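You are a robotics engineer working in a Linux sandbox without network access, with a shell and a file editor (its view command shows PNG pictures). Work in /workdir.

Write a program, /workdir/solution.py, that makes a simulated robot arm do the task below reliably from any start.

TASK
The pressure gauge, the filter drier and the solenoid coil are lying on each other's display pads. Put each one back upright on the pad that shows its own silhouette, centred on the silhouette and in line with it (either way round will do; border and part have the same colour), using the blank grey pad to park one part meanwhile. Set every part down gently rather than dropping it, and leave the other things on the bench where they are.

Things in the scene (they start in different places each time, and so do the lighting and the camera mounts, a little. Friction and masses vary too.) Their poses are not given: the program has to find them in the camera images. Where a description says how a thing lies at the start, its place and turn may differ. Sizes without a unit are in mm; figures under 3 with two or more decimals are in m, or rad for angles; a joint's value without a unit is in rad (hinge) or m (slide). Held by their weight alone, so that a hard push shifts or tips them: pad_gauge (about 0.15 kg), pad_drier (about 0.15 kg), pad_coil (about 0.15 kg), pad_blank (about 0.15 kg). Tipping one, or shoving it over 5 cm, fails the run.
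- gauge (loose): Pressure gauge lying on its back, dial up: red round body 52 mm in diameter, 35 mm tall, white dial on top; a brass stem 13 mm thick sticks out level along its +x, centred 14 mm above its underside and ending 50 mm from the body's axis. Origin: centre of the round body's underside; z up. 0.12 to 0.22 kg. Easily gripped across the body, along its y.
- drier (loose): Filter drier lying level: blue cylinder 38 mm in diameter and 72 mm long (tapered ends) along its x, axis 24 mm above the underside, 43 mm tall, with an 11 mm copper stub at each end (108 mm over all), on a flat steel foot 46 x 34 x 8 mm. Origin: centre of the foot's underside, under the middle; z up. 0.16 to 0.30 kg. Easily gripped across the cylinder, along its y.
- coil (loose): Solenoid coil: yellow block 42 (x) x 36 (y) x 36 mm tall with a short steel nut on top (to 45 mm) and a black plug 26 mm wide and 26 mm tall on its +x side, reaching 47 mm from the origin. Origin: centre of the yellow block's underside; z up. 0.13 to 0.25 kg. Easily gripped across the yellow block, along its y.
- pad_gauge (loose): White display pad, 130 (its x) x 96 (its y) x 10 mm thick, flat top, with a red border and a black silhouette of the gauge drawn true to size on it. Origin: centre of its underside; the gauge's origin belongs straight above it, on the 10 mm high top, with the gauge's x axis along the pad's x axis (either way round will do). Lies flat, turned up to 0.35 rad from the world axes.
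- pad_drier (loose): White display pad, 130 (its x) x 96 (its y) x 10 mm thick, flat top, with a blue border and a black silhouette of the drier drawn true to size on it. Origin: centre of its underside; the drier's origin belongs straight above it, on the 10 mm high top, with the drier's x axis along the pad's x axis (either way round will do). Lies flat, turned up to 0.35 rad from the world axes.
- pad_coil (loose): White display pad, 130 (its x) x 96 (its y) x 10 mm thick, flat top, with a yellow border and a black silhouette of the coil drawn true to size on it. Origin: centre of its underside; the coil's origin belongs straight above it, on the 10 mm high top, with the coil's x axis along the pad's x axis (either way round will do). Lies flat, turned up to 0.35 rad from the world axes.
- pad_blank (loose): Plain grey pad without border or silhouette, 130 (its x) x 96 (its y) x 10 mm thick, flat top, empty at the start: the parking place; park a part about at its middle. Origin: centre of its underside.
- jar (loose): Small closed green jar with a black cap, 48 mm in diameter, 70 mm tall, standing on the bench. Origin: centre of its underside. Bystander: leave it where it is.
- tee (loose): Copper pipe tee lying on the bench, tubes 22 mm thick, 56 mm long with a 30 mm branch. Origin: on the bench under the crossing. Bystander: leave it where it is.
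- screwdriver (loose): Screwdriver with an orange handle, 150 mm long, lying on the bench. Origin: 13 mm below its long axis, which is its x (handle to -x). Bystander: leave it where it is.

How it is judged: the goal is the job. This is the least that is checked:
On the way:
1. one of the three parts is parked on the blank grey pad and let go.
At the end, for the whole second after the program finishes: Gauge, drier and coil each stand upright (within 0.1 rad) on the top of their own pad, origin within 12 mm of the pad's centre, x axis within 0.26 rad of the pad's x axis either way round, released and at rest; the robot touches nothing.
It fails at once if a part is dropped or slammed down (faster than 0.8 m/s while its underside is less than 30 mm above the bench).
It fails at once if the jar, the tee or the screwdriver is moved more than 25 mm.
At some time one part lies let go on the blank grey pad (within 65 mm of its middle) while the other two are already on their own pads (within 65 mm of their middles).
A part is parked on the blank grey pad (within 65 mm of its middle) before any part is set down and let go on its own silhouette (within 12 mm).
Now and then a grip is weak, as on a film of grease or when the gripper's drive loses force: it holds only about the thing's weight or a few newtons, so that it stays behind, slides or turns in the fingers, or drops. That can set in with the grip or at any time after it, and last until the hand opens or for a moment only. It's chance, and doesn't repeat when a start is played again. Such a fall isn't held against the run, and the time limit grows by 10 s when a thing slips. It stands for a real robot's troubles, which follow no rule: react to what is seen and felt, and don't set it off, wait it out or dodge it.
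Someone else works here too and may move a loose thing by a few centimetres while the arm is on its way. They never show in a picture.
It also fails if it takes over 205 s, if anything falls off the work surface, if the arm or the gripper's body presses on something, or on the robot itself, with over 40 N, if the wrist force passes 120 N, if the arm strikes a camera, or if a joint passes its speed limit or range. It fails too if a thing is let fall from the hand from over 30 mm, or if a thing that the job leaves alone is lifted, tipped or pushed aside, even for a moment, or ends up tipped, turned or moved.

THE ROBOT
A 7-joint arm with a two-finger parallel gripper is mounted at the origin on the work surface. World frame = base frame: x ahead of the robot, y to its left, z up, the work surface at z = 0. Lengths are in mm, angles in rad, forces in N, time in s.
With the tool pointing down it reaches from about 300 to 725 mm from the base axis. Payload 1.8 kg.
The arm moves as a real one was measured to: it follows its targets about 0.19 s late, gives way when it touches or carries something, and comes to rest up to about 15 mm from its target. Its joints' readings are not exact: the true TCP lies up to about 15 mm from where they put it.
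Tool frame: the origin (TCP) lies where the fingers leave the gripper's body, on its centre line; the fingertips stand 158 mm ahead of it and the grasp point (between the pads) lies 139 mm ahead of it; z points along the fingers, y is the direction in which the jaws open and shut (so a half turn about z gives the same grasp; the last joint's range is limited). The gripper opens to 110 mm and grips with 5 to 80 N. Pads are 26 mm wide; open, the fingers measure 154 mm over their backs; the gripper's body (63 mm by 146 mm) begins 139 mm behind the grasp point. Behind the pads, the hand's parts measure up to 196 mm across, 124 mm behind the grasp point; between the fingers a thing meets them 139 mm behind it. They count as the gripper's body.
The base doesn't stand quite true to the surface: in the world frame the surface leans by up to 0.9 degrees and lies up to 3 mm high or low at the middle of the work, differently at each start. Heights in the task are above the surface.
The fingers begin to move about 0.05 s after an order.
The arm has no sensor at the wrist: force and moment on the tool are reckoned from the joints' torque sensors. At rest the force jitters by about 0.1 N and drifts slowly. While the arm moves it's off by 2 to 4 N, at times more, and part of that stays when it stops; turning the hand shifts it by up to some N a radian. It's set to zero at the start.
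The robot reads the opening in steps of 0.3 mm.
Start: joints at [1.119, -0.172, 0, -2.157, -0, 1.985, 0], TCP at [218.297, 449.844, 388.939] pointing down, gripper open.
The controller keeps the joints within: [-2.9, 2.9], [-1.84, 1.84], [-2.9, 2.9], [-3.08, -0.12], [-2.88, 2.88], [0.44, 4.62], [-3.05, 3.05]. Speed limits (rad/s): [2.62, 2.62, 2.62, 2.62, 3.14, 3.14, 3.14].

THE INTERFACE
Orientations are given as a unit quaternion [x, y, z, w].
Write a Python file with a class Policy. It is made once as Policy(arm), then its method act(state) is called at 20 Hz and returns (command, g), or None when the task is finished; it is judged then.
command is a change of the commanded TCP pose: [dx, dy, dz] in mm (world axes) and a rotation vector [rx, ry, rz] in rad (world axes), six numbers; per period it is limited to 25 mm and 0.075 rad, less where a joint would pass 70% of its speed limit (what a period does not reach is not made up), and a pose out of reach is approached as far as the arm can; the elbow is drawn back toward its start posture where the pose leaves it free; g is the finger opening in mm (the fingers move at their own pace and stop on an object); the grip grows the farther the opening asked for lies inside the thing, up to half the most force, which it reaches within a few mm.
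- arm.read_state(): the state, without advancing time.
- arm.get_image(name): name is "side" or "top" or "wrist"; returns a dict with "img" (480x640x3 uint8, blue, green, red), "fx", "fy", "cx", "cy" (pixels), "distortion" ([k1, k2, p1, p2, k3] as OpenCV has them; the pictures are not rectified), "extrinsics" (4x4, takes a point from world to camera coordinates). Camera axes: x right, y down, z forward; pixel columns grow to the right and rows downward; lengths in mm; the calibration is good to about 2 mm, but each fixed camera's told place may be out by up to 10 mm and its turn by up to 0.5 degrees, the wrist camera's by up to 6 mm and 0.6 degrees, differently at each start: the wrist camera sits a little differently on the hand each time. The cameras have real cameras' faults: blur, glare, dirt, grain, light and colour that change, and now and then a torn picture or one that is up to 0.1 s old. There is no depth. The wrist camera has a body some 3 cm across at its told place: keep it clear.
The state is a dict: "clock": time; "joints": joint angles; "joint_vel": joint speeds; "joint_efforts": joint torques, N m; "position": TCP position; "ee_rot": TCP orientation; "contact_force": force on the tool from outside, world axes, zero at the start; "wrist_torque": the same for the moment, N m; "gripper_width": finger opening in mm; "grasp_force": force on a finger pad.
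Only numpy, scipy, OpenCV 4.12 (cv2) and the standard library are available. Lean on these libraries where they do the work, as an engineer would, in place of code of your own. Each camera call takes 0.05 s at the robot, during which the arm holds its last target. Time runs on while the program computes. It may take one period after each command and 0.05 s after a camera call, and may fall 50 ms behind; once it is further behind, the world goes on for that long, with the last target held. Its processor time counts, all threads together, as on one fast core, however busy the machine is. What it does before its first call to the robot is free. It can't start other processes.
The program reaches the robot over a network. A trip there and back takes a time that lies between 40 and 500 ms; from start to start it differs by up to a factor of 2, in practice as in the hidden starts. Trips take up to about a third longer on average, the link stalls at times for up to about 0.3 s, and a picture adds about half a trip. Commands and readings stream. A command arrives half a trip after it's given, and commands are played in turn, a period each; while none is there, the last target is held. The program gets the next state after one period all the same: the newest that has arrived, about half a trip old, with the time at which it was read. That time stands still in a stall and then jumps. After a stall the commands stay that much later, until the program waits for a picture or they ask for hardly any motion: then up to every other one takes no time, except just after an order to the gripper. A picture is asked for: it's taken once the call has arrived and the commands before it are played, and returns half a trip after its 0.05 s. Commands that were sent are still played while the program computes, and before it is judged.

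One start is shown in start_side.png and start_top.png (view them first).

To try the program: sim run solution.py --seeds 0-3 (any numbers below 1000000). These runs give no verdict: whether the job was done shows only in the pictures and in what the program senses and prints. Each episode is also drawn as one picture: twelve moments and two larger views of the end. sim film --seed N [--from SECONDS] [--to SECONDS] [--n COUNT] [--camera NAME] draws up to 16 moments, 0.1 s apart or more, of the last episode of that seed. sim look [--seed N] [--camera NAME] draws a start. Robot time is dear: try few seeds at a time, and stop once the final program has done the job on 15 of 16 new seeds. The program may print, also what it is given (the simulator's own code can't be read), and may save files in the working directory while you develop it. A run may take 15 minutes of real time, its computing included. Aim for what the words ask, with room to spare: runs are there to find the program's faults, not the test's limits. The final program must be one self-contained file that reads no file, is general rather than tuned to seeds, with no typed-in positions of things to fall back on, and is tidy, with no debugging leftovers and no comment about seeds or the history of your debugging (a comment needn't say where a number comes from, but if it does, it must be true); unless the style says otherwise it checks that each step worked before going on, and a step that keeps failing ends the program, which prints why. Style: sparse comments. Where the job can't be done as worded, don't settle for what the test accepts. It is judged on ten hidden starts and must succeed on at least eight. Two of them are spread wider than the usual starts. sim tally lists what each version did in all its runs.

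```bash
cd /workdir; ls -la; sim --help; nproc; python3 -V
```

View /workdir/start_side.png

View /workdir/start_top.png

```text
total 684
drwxr-xr-x  3 agent agent   4096 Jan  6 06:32 .
drwxr-xr-x 23 root  root    4096 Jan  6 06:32 ..
drwxr-xr-x  2 agent agent   4096 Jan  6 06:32 pics
-rw-r--r--  1 agent agent 331440 Jan  1  1970 start_side.png
-rw-r--r--  1 agent agent 353057 Jan  1  1970 start_top.png
usage: sim [-h] {run,look,film,tally} ...

positional arguments:
  {run,look,film,tally}

options:
  -h, --help            show this help message and exit
4
Python 3.13.15
```

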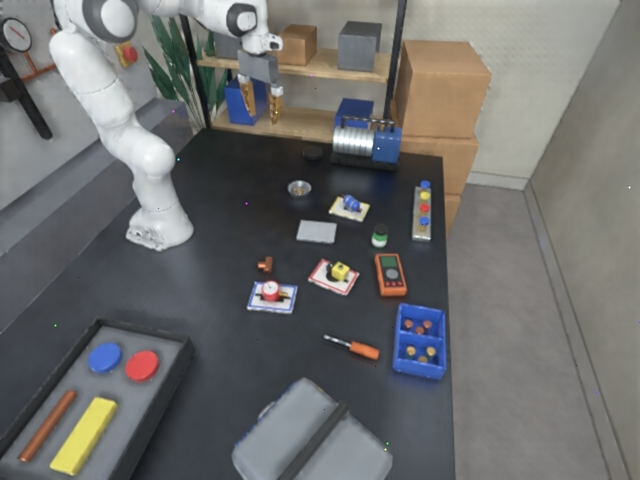

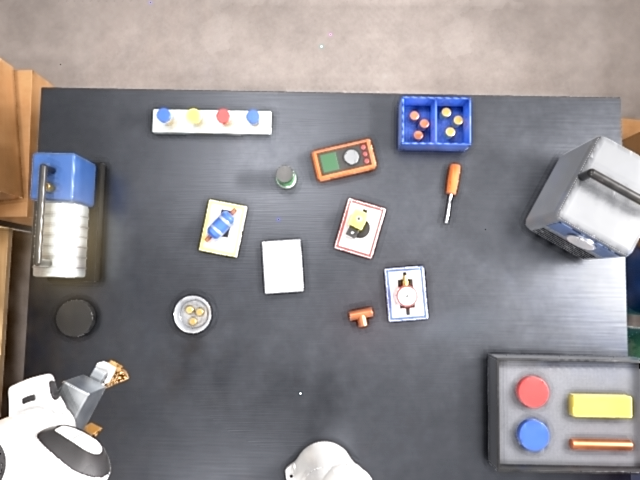

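```bash
cd /workdir; sim run --help; sim look --help; sim film --help; sim tally --help; ls pics; for s in 1 2 3 4 5 6; do sim look --seed $s --camera top; done; sim look --seed 1 --camera wrist; python3 -c "import cv2,scipy,numpy;print(cv2.__version__,scipy.__version__,numpy.__version__)"; python3 -c "import matplotlib"
```

```text
usage: sim run [-h] [--seeds SEEDS] [--film] program

positional arguments:
  program

options:
  -h, --help     show this help message and exit
  --seeds SEEDS
  --film
usage: sim look [-h] [--seed SEED] [--camera CAMERA]

options:
  -h, --help       show this help message and exit
  --seed SEED
  --camera CAMERA
usage: sim film [-h] [--seed SEED] [--from START] [--to STOP] [--n N]
                [--camera CAMERA]

options:
  -h, --help       show this help message and exit
  --seed SEED
  --from START
  --to STOP
  --n N
  --camera CAMERA
usage: sim tally [-h] [program]

positional arguments:
  program

options:
  -h, --help  show this help message and exit
picture: /workdir/pics/look_1.png
picture: /workdir/pics/look_2.png
picture: /workdir/pics/look_3.png
picture: /workdir/pics/look_4.png
picture: /workdir/pics/look_5.png
picture: /workdir/pics/look_6.png
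picture: /workdir/pics/look_7.png
4.12.0 1.16.1 2.3.5
Traceback (most recent call last):
  File "<string>", line 1, in <module>
    import matplotlib
ModuleNotFoundError: No module named 'matplotlib'
```

```bash
cd /workdir; python3 -c "
import cv2,numpy as np
im=[cv2.imread(f'pics/look_{i}.png') for i in range(1,8)]
print([i.shape for i in im])
cv2.imwrite('m.png',np.vstack([np.hstack(im[:3]),np.hstack(im[3:6])]))"
```

View /workdir/m.png

View /workdir/pics/look_7.png

```text
[(480, 640, 3), (480, 640, 3), (480, 640, 3), (480, 640, 3), (480, 640, 3), (480, 640, 3), (480, 640, 3)]
```

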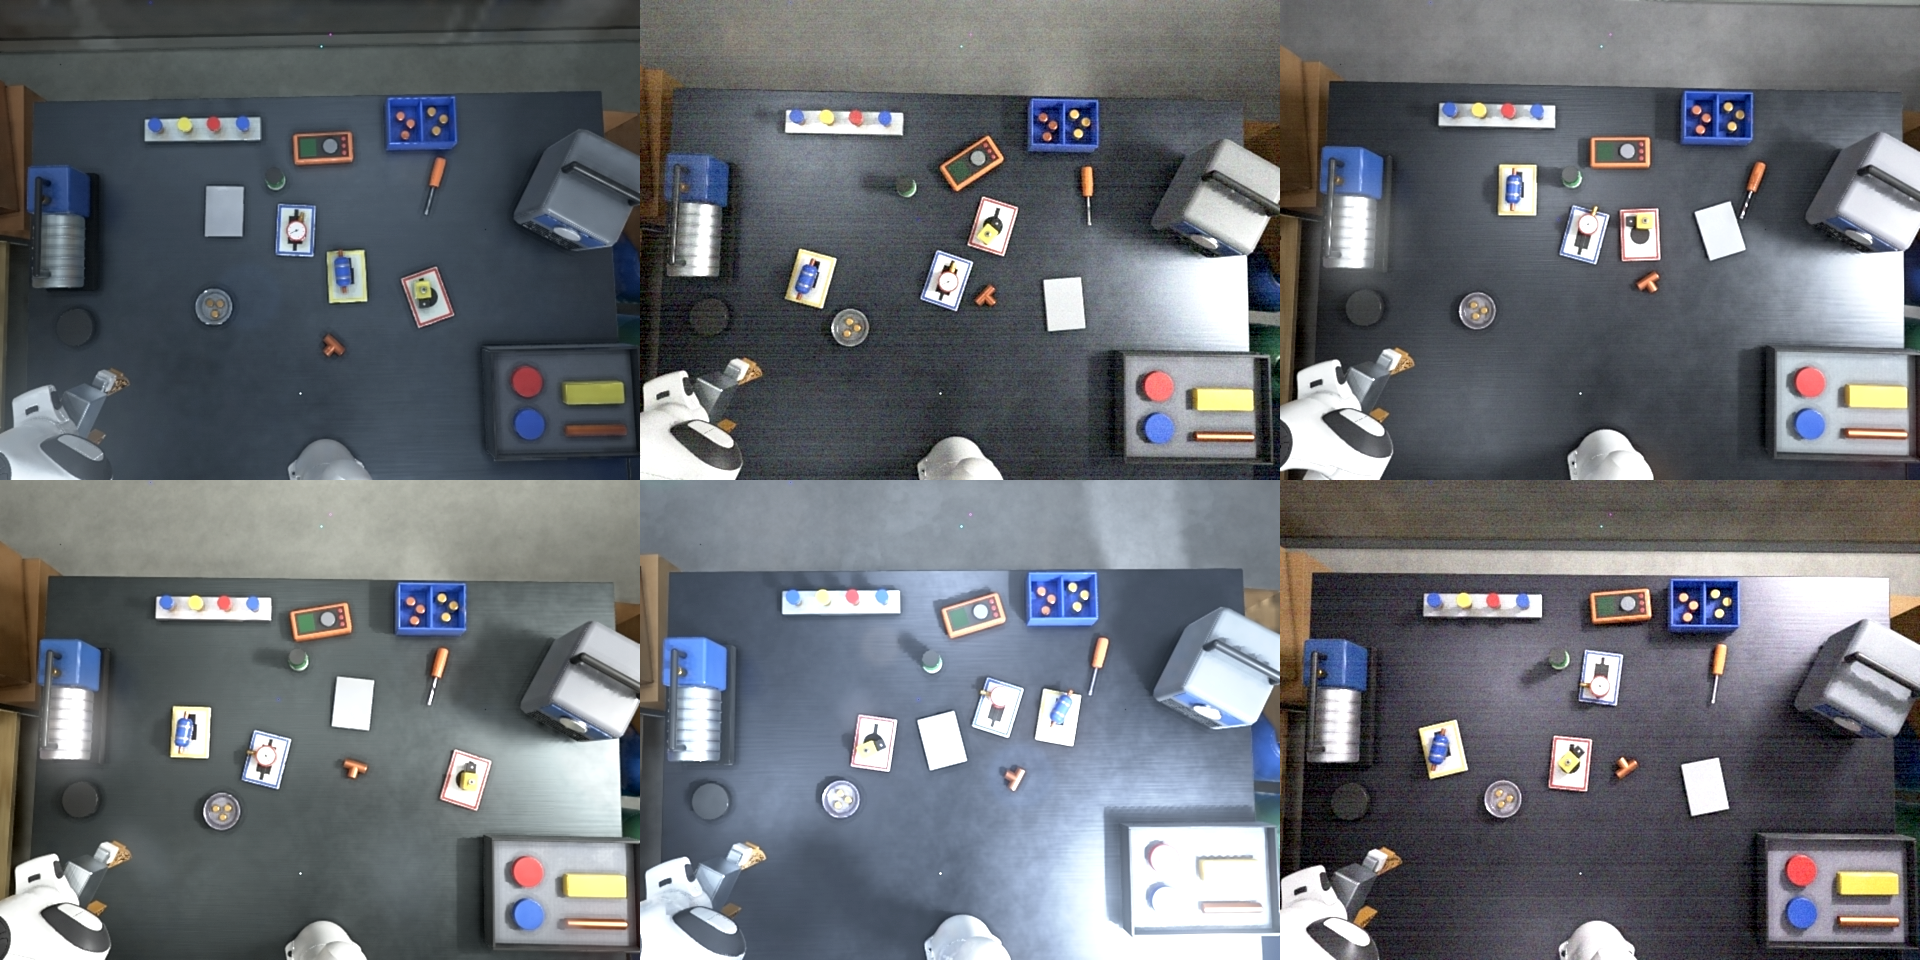

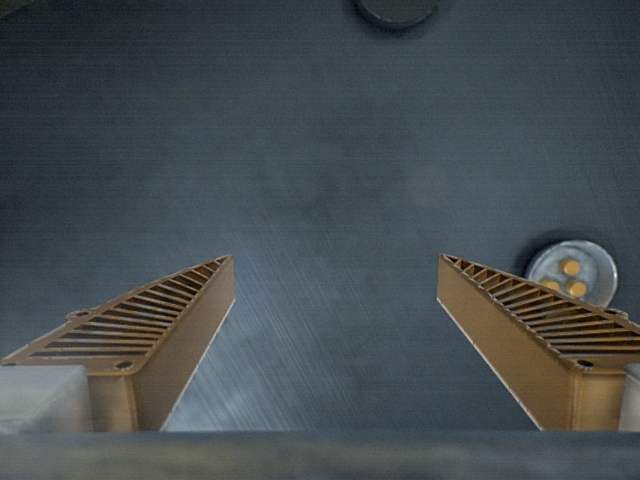

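```bash
cd /workdir; mkdir -p d; cat > probe.py <<'E'
import numpy as np, pickle, time
from scipy.spatial.transform import Rotation as R
np.set_printoptions(precision=3,suppress=True,linewidth=160)
class Policy:
    def __init__(s,arm):
        s.arm=arm; s.g=s.run(); s.log=[]; s.shots=[]
    def act(s,st):
        s.st=st; s.log.append((st,getattr(s,'p',None)))
        return next(s.g,None)
    def shot(s,n):
        a=s.arm.read_state(); im=s.arm.get_image(n); b=s.arm.read_state()
        s.shots.append((n,im,a,b)); print(n,a['clock'],b['clock'],b['position'],s.p,b['contact_force'],b['gripper_width'])
        return im
    def go(s,p,yaw,g=110,wait=20):
        r=R.from_euler('z',yaw)*R.from_euler('x',np.pi)
        d=np.array(p)-s.p; w=(r*s.r.inv()).as_rotvec()
        n=int(max(np.linalg.norm(d)/10,np.linalg.norm(w)/0.035,6))
        u=np.linspace(0,1,n+1); u=u*u*(3-2*u)
        p0=s.p
        for k,x in zip(u[1:],np.diff(u)):
            s.p=p0+d*k
            yield np.r_[d*x,w*x],g
        s.r=r
        for _ in range(wait): yield np.zeros(6),g
    def run(s):
        print(s.st); s.p=np.array(s.st['position']); s.r=R.from_quat(s.st['ee_rot']); print(s.r.as_matrix())
        for n in ('top','side','wrist'):
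            im=s.shot(n); print({k:v for k,v in im.items() if k!='img'})
        T=np.eye(4);T[:3,:3]=s.r.as_matrix();T[:3,3]=s.p
        print(np.linalg.inv(T)@np.linalg.inv(im['extrinsics']))
        for p,y,g in [((450,150,380),0,110),((450,0,380),0,110),((450,-150,380),0,110),((450,-150,270),0,110),((450,-150,270),0.8,70),((450,0,270),-0.8,40),((500,0,270),0,0),((500,150,270),0,110)]:
            yield from s.go(p,y,g)
            im=s.shot('wrist'); s.shot('top')
            T=np.eye(4);T[:3,:3]=R.from_quat(s.st['ee_rot']).as_matrix();T[:3,3]=s.st['position']
            print((np.linalg.inv(T)@np.linalg.inv(im['extrinsics']))[:3,3], (R.from_quat(s.st['ee_rot'])*s.r.inv()).as_rotvec(), s.st['joints'])
        pickle.dump((s.log,s.shots),open('d/probe.pkl','wb'))
E
time sim run probe.py --seeds 1
```

```text
seed 1: ran (28.77 s, 0.07 s of it while the program computed)
  peaks (forces smoothed over 0.04 s; joint_speed as a share of its limit): {'wrist_N': 2.35, 'joint_speed': 0.39}
  printed:
    {'clock': 0.0, 'joints': array([ 1.119, -0.171,  0.   , -2.156,  0.   ,  1.985, -0.   ]), 'joint_vel': array([-0.001, -0.001,  0.001,  0.   ,  0.   ,  0.001,  0.001]), 'joint_efforts': array([ -0.311, -26.826,  -0.534,  25.166,   0.738,   2.645,   0.057]), 'position': array([218.343, 449.941, 388.679]), 'ee_rot': array([ 0.848,  0.531, -0.   ,  0.   ]), 'contact_force': array([0., 0., 0.]), 'wrist_torque': array([ 0.002, -0.005,  0.001]), 'grasp_force': 0.0, 'gripper_width': 110.432}
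    [[ 0.437  0.9   -0.   ]
     [ 0.9   -0.437 -0.   ]
     [-0.001 -0.    -1.   ]]
    top 0.0 0.3667 [218.345 449.939 388.68 ] [218.343 449.941 388.679] [ 0.125  0.012 -0.024] 110.432
    {'fx': 539.6, 'fy': 539.6, 'cx': 319.5, 'cy': 239.5, 'distortion': array([0., 0., 0., 0., 0.]), 'extrinsics': array([[  -0.02 ,   -1.   ,   -0.005,   29.377],
           [  -0.997,    0.02 ,   -0.07 ,  559.106],
           [   0.071,    0.003,   -0.998, 1344.023],
           [   0.   ,    0.   ,    0.   ,    1.   ]])}
    side 0.3667 0.8917 [218.344 449.94  388.681] [218.343 449.941 388.679] [ 0.04  -0.005 -0.145] 110.432
    {'fx': 350.31333333333333, 'fy': 350.31333333333333, 'cx': 325.24666666666667, 'cy': 249.57333333333335, 'distortion': array([0., 0., 0., 0., 0.]), 'extrinsics': array([[   0.986,    0.161,   -0.034, -557.971],
           [   0.091,   -0.709,   -0.7  ,  -19.023],
           [  -0.137,    0.687,   -0.714, 1242.305],
           [   0.   ,    0.   ,    0.   ,    1.   ]])}
    wrist 0.8917 1.45 [218.347 449.939 388.681] [218.343 449.941 388.679] [-0.001  0.083 -0.05 ] 110.432
    {'fx': 422.9333333333333, 'fy': 422.9333333333333, 'cx': 319.09999999999997, 'cy': 233.36666666666667, 'distortion': array([0.023, 0.   , 0.   , 0.   , 0.   ]), 'extrinsics': array([[  0.9  ,  -0.437,   0.   ,  12.209],
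           [ -0.428,  -0.881,   0.202, 462.433],
           [ -0.088,  -0.181,  -0.979, 555.698],
           [  0.   ,   0.   ,   0.   ,   1.   ]])}
    [[ -0.     -0.98   -0.201  64.78 ]
     [  1.     -0.      0.    -12.343]
     [ -0.     -0.201   0.98  -62.456]
     [  0.      0.      0.      1.   ]]
    wrist 4.3 4.85 [444.963 146.162 377.8  ] [450. 150. 380.] [-4.933  2.675 -1.519] 109.888
    top 4.85 5.425 [444.997 146.077 377.743] [450. 150. 380.] [-5.014  2.592 -1.37 ] 109.888
    [ 64.914 -11.66  -62.77 ] [-0.003  0.011  0.014] [ 0.558 -0.261 -0.222 -2.269 -0.062  2.002  0.356]
    wrist 7.175 7.7167 [453.651  -1.022 378.753] [450.   0. 380.] [-3.008  1.802  0.729] 109.888
    top 7.7167 8.275 [453.582  -1.13  378.729] [450.   0. 380.] [-2.965  1.686  0.7  ] 109.888
    [ 64.293 -11.029 -62.8  ] [-0.004  0.008 -0.015] [ 0.276 -0.31  -0.251 -2.312 -0.088  2.002  0.089]
    wrist 10.0167 10.5583 [ 444.258 -149.056  377.84 ] [ 450. -150.  380.] [-3.541  0.942  0.579] 109.888
    top 10.5583 11.0833 [ 444.247 -149.126  377.697] [ 450. -150.  380.] [-3.461  0.948  0.774] 109.888
    [ 64.265 -11.095 -62.729] [-0.004  0.012 -0.012] [-0.016 -0.265 -0.281 -2.268 -0.088  2.002 -0.238]
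    wrist 12.6333 13.175 [ 449.422 -150.697  264.984] [ 450. -150.  270.] [-4.472  0.404  0.829] 109.888
    top 13.175 13.7333 [ 449.415 -150.73   265.001] [ 450. -150.  270.] [-4.424  0.531  1.019] 109.888
    [ 64.802 -12.435 -62.632] [-0.012  0.024 -0.01 ] [-0.142 -0.101 -0.176 -2.412 -0.049  2.293 -0.275]
    wrist 15.85 16.3833 [ 449.472 -150.615  265.264] [ 450. -150.  270.] [-1.554 -0.559 -0.904] 69.904
    top 16.3833 16.9167 [ 449.465 -150.633  265.269] [ 450. -150.  270.] [-1.678 -0.546 -0.81 ] 69.904
    [ 64.747 -12.349 -62.536] [-0.01   0.023 -0.011] [-0.198 -0.101 -0.121 -2.412 -0.039  2.293 -1.081]
    wrist 20.1667 20.725 [453.873  -2.197 266.657] [450.   0. 270.] [-5.898 -0.285 -0.382] 39.984
    top 20.725 21.2333 [453.859  -2.169 266.653] [450.   0. 270.] [-5.803 -0.154 -0.385] 39.984
    [ 64.636 -12.303 -62.442] [-0.007  0.021  0.015] [-0.166 -0.161  0.161 -2.473  0.025  2.293  0.761]
    wrist 23.3333 23.8917 [495.485   1.122 268.204] [500.   0. 270.] [-4.516  1.468  1.292] 0.544
    top 23.8917 24.4083 [495.485   1.126 268.205] [500.   0. 270.] [-4.574  1.505  1.179] 0.544
    [ 64.778 -12.321 -62.462] [ 0.009  0.002 -0.022] [-0.056 -0.051  0.056 -2.35   0.016  2.297  0.011]
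    wrist 26.15 26.7 [496.501 148.741 267.788] [500. 150. 270.] [-3.076  0.799 -0.698] 109.888
    top 26.7 27.2333 [496.509 148.716 267.79 ] [500. 150. 270.] [-2.968  0.632 -0.7  ] 109.888
    [ 64.576 -13.138 -62.464] [ 0.015 -0.004  0.001] [ 0.141  0.009  0.146 -2.28   0.016  2.297  0.276]
seed 1 drawn, picture: /workdir/pics/film_1_1.png
1 run

real	0m31.946s
user	0m0.039s
sys	0m0.008s
```

```bash
cd /workdir; python3 -c "
import cv2,numpy as np,pickle
np.set_printoptions(precision=2,suppress=True,linewidth=160)
log,sh=pickle.load(open('d/probe.pkl','rb'))
im=[s[1]['img'] for s in sh if s[0]=='wrist']
cv2.imwrite('m.png',np.vstack([np.hstack(im[i:i+3]) for i in (0,3,6)]))
for st,p in log[60:260:2]: print(round(st['clock'],3),st['position'],p,st['contact_force'],st['gripper_width'])
"
```

View /workdir/m.png

View /workdir/pics/film_1_1.png

```text
5.567 [445.   146.08 377.74] [450.  134.4 380. ] [-5.05  2.66 -1.16] 109.888
5.658 [445.   146.08 377.74] [450.   111.11 380.  ] [-5.18  2.62 -1.18] 109.888
5.758 [445.   146.08 377.74] [450.    82.49 380.  ] [-5.11  2.61 -1.34] 109.888
5.867 [445.04 145.94 377.75] [450.   52.8 380. ] [-5.06  2.8  -1.29] 109.888
5.975 [445.87 143.38 377.76] [450.    26.31 380.  ] [-6.38  3.92 -0.95] 109.888
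6.058 [447.99 136.63 377.75] [450.     7.29 380.  ] [-5.    4.17 -0.56] 109.888
6.167 [452.72 118.18 377.36] [450.   0. 380.] [-5.38  3.54 -0.27] 109.888
6.267 [456.93  91.05 376.68] [450.   0. 380.] [-5.28  3.48 -0.39] 109.888
6.358 [459.23  61.55 376.43] [450.   0. 380.] [-4.51  1.86 -0.52] 109.888
6.467 [459.5   28.7  376.81] [450.   0. 380.] [-3.23  0.4  -0.77] 109.888
6.558 [458.28   8.3  377.46] [450.   0. 380.] [-2.26  0.52 -0.45] 109.888
6.675 [456.44  -3.14 378.23] [450.   0. 380.] [-2.71  0.93  0.25] 109.888
6.775 [455.53  -3.57 378.37] [450.   0. 380.] [-2.62  1.35  0.44] 109.888
6.867 [455.13  -1.25 378.18] [450.   0. 380.] [-2.45  1.51  0.15] 109.888
6.958 [454.78   0.8  378.07] [450.   0. 380.] [-2.14  1.23  0.37] 109.888
7.058 [454.51   1.62 378.1 ] [450.   0. 380.] [-1.79  0.8   0.3 ] 109.888
7.175 [454.31   1.19 378.22] [450.   0. 380.] [-2.26  1.03  0.29] 109.888
8.367 [453.58  -1.13 378.73] [450.    -7.29 380.  ] [-2.98  1.66  0.9 ] 109.888
8.467 [453.58  -1.13 378.73] [450.   -26.31 380.  ] [-2.83  1.64  0.81] 109.888
8.567 [453.58  -1.13 378.73] [450.  -52.8 380. ] [-2.98  1.68  0.8 ] 109.888
8.658 [453.58  -1.13 378.73] [450.   -82.49 380.  ] [-2.92  1.66  0.8 ] 109.888
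8.767 [453.57  -2.15 378.73] [ 450.   -111.11  380.  ] [-2.74  3.05  0.82] 109.888
8.875 [453.49  -8.52 378.73] [ 450.  -134.4  380. ] [-3.79  3.3   1.43] 109.888
8.975 [453.07 -21.69 378.54] [ 450.   -148.09  380.  ] [-4.14  4.5   0.14] 109.888
9.067 [451.71 -41.97 377.94] [ 450. -150.  380.] [-2.61  2.85  0.16] 109.888
9.167 [448.59 -70.68 377.25] [ 450. -150.  380.] [-3.39  1.01  0.43] 109.888
9.258 [445.48 -98.61 377.46] [ 450. -150.  380.] [-4.2   1.81 -0.02] 109.888
9.367 [ 442.65 -127.38  378.25] [ 450. -150.  380.] [-4.28  0.16  0.23] 109.888
9.467 [ 441.45 -144.73  378.69] [ 450. -150.  380.] [-3.61 -0.94 -0.37] 109.888
9.558 [ 441.75 -151.07  378.52] [ 450. -150.  380.] [-3.68  0.45  0.45] 109.888
9.675 [ 443.16 -151.02  377.86] [ 450. -150.  380.] [-3.62  1.13  0.63] 109.888
9.75 [ 444.07 -149.32  377.53] [ 450. -150.  380.] [-4.02  0.95  1.24] 109.888
9.85 [ 444.81 -147.6   377.33] [ 450. -150.  380.] [-4.7   0.35  1.  ] 109.888
9.967 [ 444.96 -147.21  377.36] [ 450. -150.  380.] [-4.8   0.13  0.45] 109.888
11.142 [ 444.25 -149.12  377.7 ] [ 450.   -150.    377.44] [-3.32  0.89  0.62] 109.888
11.25 [ 444.25 -149.12  377.7 ] [ 450.   -150.    359.92] [-3.38  0.87  0.64] 109.888
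11.342 [ 444.25 -149.12  377.7 ] [ 450.   -150.    332.48] [-3.44  0.78  0.47] 109.888
11.442 [ 444.25 -149.12  377.7 ] [ 450.   -150.    303.06] [-3.31  0.72  0.63] 109.888
11.533 [ 444.29 -149.13  377.63] [ 450.   -150.    279.59] [-3.48  0.76  0.78] 109.888
11.617 [ 445.14 -149.4   376.61] [ 450. -150.  270.] [-4.39  0.75  1.63] 109.888
11.742 [ 448.   -150.15  365.51] [ 450. -150.  270.] [-3.42  0.34  2.95] 109.888
11.842 [ 449.58 -150.41  343.54] [ 450. -150.  270.] [-4.12 -1.65  2.99] 109.888
11.933 [ 449.81 -150.26  316.74] [ 450. -150.  270.] [-3.25 -0.4   1.33] 109.888
12.025 [ 449.06 -149.94  290.57] [ 450. -150.  270.] [-3.03 -0.43 -0.51] 109.888
12.133 [ 448.09 -149.77  269.87] [ 450. -150.  270.] [-3.57 -0.06 -0.78] 109.888
12.233 [ 448.52 -150.06  263.39] [ 450. -150.  270.] [-3.59  0.54  0.21] 109.888
12.342 [ 449.13 -150.37  263.64] [ 450. -150.  270.] [-3.89  0.27  1.08] 109.888
12.425 [ 449.33 -150.58  264.22] [ 450. -150.  270.] [-4.29  0.34  0.98] 109.888
12.542 [ 449.37 -150.75  264.68] [ 450. -150.  270.] [-4.45  0.45  0.85] 109.888
12.633 [ 449.38 -150.77  264.78] [ 450. -150.  270.] [-4.45  0.57  1.11] 109.888
13.842 [ 449.41 -150.73  265.  ] [ 450. -150.  270.] [-4.42  0.48  0.82] 109.888
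13.942 [ 449.42 -150.73  265.  ] [ 450. -150.  270.] [-4.39  0.5   0.89] 109.888
14.033 [ 449.41 -150.74  265.  ] [ 450. -150.  270.] [-4.35  0.69  0.89] 109.888
14.133 [ 449.41 -150.73  265.  ] [ 450. -150.  270.] [-4.49  0.6   0.88] 106.896
14.25 [ 449.43 -150.7   265.01] [ 450. -150.  270.] [-4.31  0.55  1.12] 75.88799999999999
14.342 [ 449.45 -150.63  265.03] [ 450. -150.  270.] [-4.8   0.33  0.95] 70.992
14.442 [ 449.47 -150.57  265.04] [ 450. -150.  270.] [-5.03  0.48 -0.11] 70.176
14.533 [ 449.48 -150.56  265.04] [ 450. -150.  270.] [-4.38  0.62 -0.14] 69.904
14.642 [ 449.47 -150.59  265.04] [ 450. -150.  270.] [-3.8   1.14  0.34] 69.904
14.742 [ 449.47 -150.57  265.04] [ 450. -150.  270.] [-2.78  0.33  0.36] 69.904
14.817 [ 449.47 -150.56  265.04] [ 450. -150.  270.] [-2.72  0.26  0.15] 69.904
14.925 [ 449.48 -150.53  265.04] [ 450. -150.  270.] [-3.31  1.29  0.34] 69.904
15.033 [ 449.49 -150.51  265.04] [ 450. -150.  270.] [-2.17 -0.17 -0.16] 69.904
15.142 [ 449.5  -150.47  265.04] [ 450. -150.  270.] [-2.09 -1.14  0.55] 69.904
15.233 [ 449.5  -150.48  265.04] [ 450. -150.  270.] [-1.78 -0.39 -0.48] 69.904
15.35 [ 449.44 -150.66  265.05] [ 450. -150.  270.] [-1.33 -0.37 -0.69] 69.904
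15.442 [ 449.41 -150.76  265.07] [ 450. -150.  270.] [-1.03 -0.29 -0.36] 69.904
15.542 [ 449.41 -150.74  265.09] [ 450. -150.  270.] [-1.09 -0.41 -0.8 ] 69.904
15.642 [ 449.44 -150.67  265.12] [ 450. -150.  270.] [-1.37 -0.54 -0.88] 69.904
15.742 [ 449.46 -150.6   265.14] [ 450. -150.  270.] [-1.44 -0.42 -0.79] 69.904
15.85 [ 449.47 -150.58  265.17] [ 450. -150.  270.] [-1.41 -0.4  -0.74] 69.904
17.017 [ 449.47 -150.63  265.27] [ 450.   -149.14  270.  ] [-1.68 -0.5  -0.9 ] 69.904
17.125 [ 449.46 -150.63  265.27] [ 450.   -146.66  270.  ] [-1.74 -0.44 -0.77] 69.904
17.217 [ 449.47 -150.63  265.27] [ 450.   -142.71  270.  ] [-1.74 -0.58 -0.78] 69.904
17.317 [ 449.47 -150.63  265.27] [ 450.   -137.46  270.  ] [-1.69 -0.48 -0.79] 68.272
17.417 [ 449.49 -150.57  265.27] [ 450.   -131.07  270.  ] [-1.74 -0.51 -0.88] 45.424
17.525 [ 449.64 -150.09  265.29] [ 450.   -123.69  270.  ] [-1.66 -1.1  -0.63] 40.528
17.617 [ 450.   -148.98  265.3 ] [ 450.   -115.48  270.  ] [-1.9  -1.04 -0.67] 39.984
17.717 [ 450.88 -146.31  265.35] [ 450.  -106.6  270. ] [-1.96 -0.82 -1.  ] 39.984
17.817 [ 452.32 -141.88  265.55] [450.  -97.2 270. ] [-1.95 -0.54  0.  ] 39.984
17.917 [ 453.93 -135.93  265.82] [450.   -87.45 270.  ] [-1.49 -0.91  0.2 ] 39.984
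18.0 [ 454.85 -129.95  265.9 ] [450.  -77.5 270. ] [-2.38 -1.18  0.15] 39.984
18.092 [ 455.38 -122.58  265.87] [450.   -67.51 270.  ] [-2.15 -1.24 -0.16] 39.984
18.217 [ 455.58 -111.61  265.84] [450.   -57.64 270.  ] [-2.53 -3.09  0.81] 39.984
18.317 [ 455.54 -102.32  265.89] [450.   -48.05 270.  ] [-2.47 -2.82  0.19] 39.984
18.417 [455.42 -92.75 266.  ] [450.   -38.89 270.  ] [-3.79 -1.3   0.4 ] 39.984
18.492 [455.31 -85.47 266.08] [450.   -30.32 270.  ] [-4.32 -1.2   0.03] 39.984
18.617 [455.09 -73.35 266.22] [450.   -22.51 270.  ] [-3.76 -0.92 -0.28] 39.984
18.717 [454.91 -63.83 266.31] [450.  -15.6 270. ] [-3.42 -1.64 -0.5 ] 39.984
18.808 [454.77 -55.21 266.37] [450.    -9.76 270.  ] [-3.67 -0.57 -0.63] 39.984
18.917 [454.64 -45.17 266.42] [450.    -5.14 270.  ] [-4.34 -1.15  0.73] 39.984
19.008 [454.56 -37.03 266.45] [450.    -1.91 270.  ] [-4.71 -1.33  0.26] 39.984
19.117 [454.45 -28.17 266.49] [450.    -0.22 270.  ] [-5.24 -0.31 -0.08] 39.984
19.225 [454.34 -20.43 266.51] [450.   0. 270.] [-4.94  0.24  0.5 ] 39.984
19.317 [454.26 -14.92 266.53] [450.   0. 270.] [-4.49  1.12 -0.04] 39.984
19.417 [454.18 -10.1  266.54] [450.   0. 270.] [-4.43  0.85 -0.61] 39.984
19.508 [454.13  -6.9  266.53] [450.   0. 270.] [-4.78  0.5  -0.08] 39.984
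19.617 [454.08  -4.57 266.52] [450.   0. 270.] [-5.22  0.61 -0.12] 39.984
19.708 [454.06  -3.54 266.49] [450.   0. 270.] [-5.77  0.54 -0.05] 39.984
19.817 [454.04  -2.92 266.47] [450.   0. 270.] [-5.9   0.41 -0.27] 39.984
```

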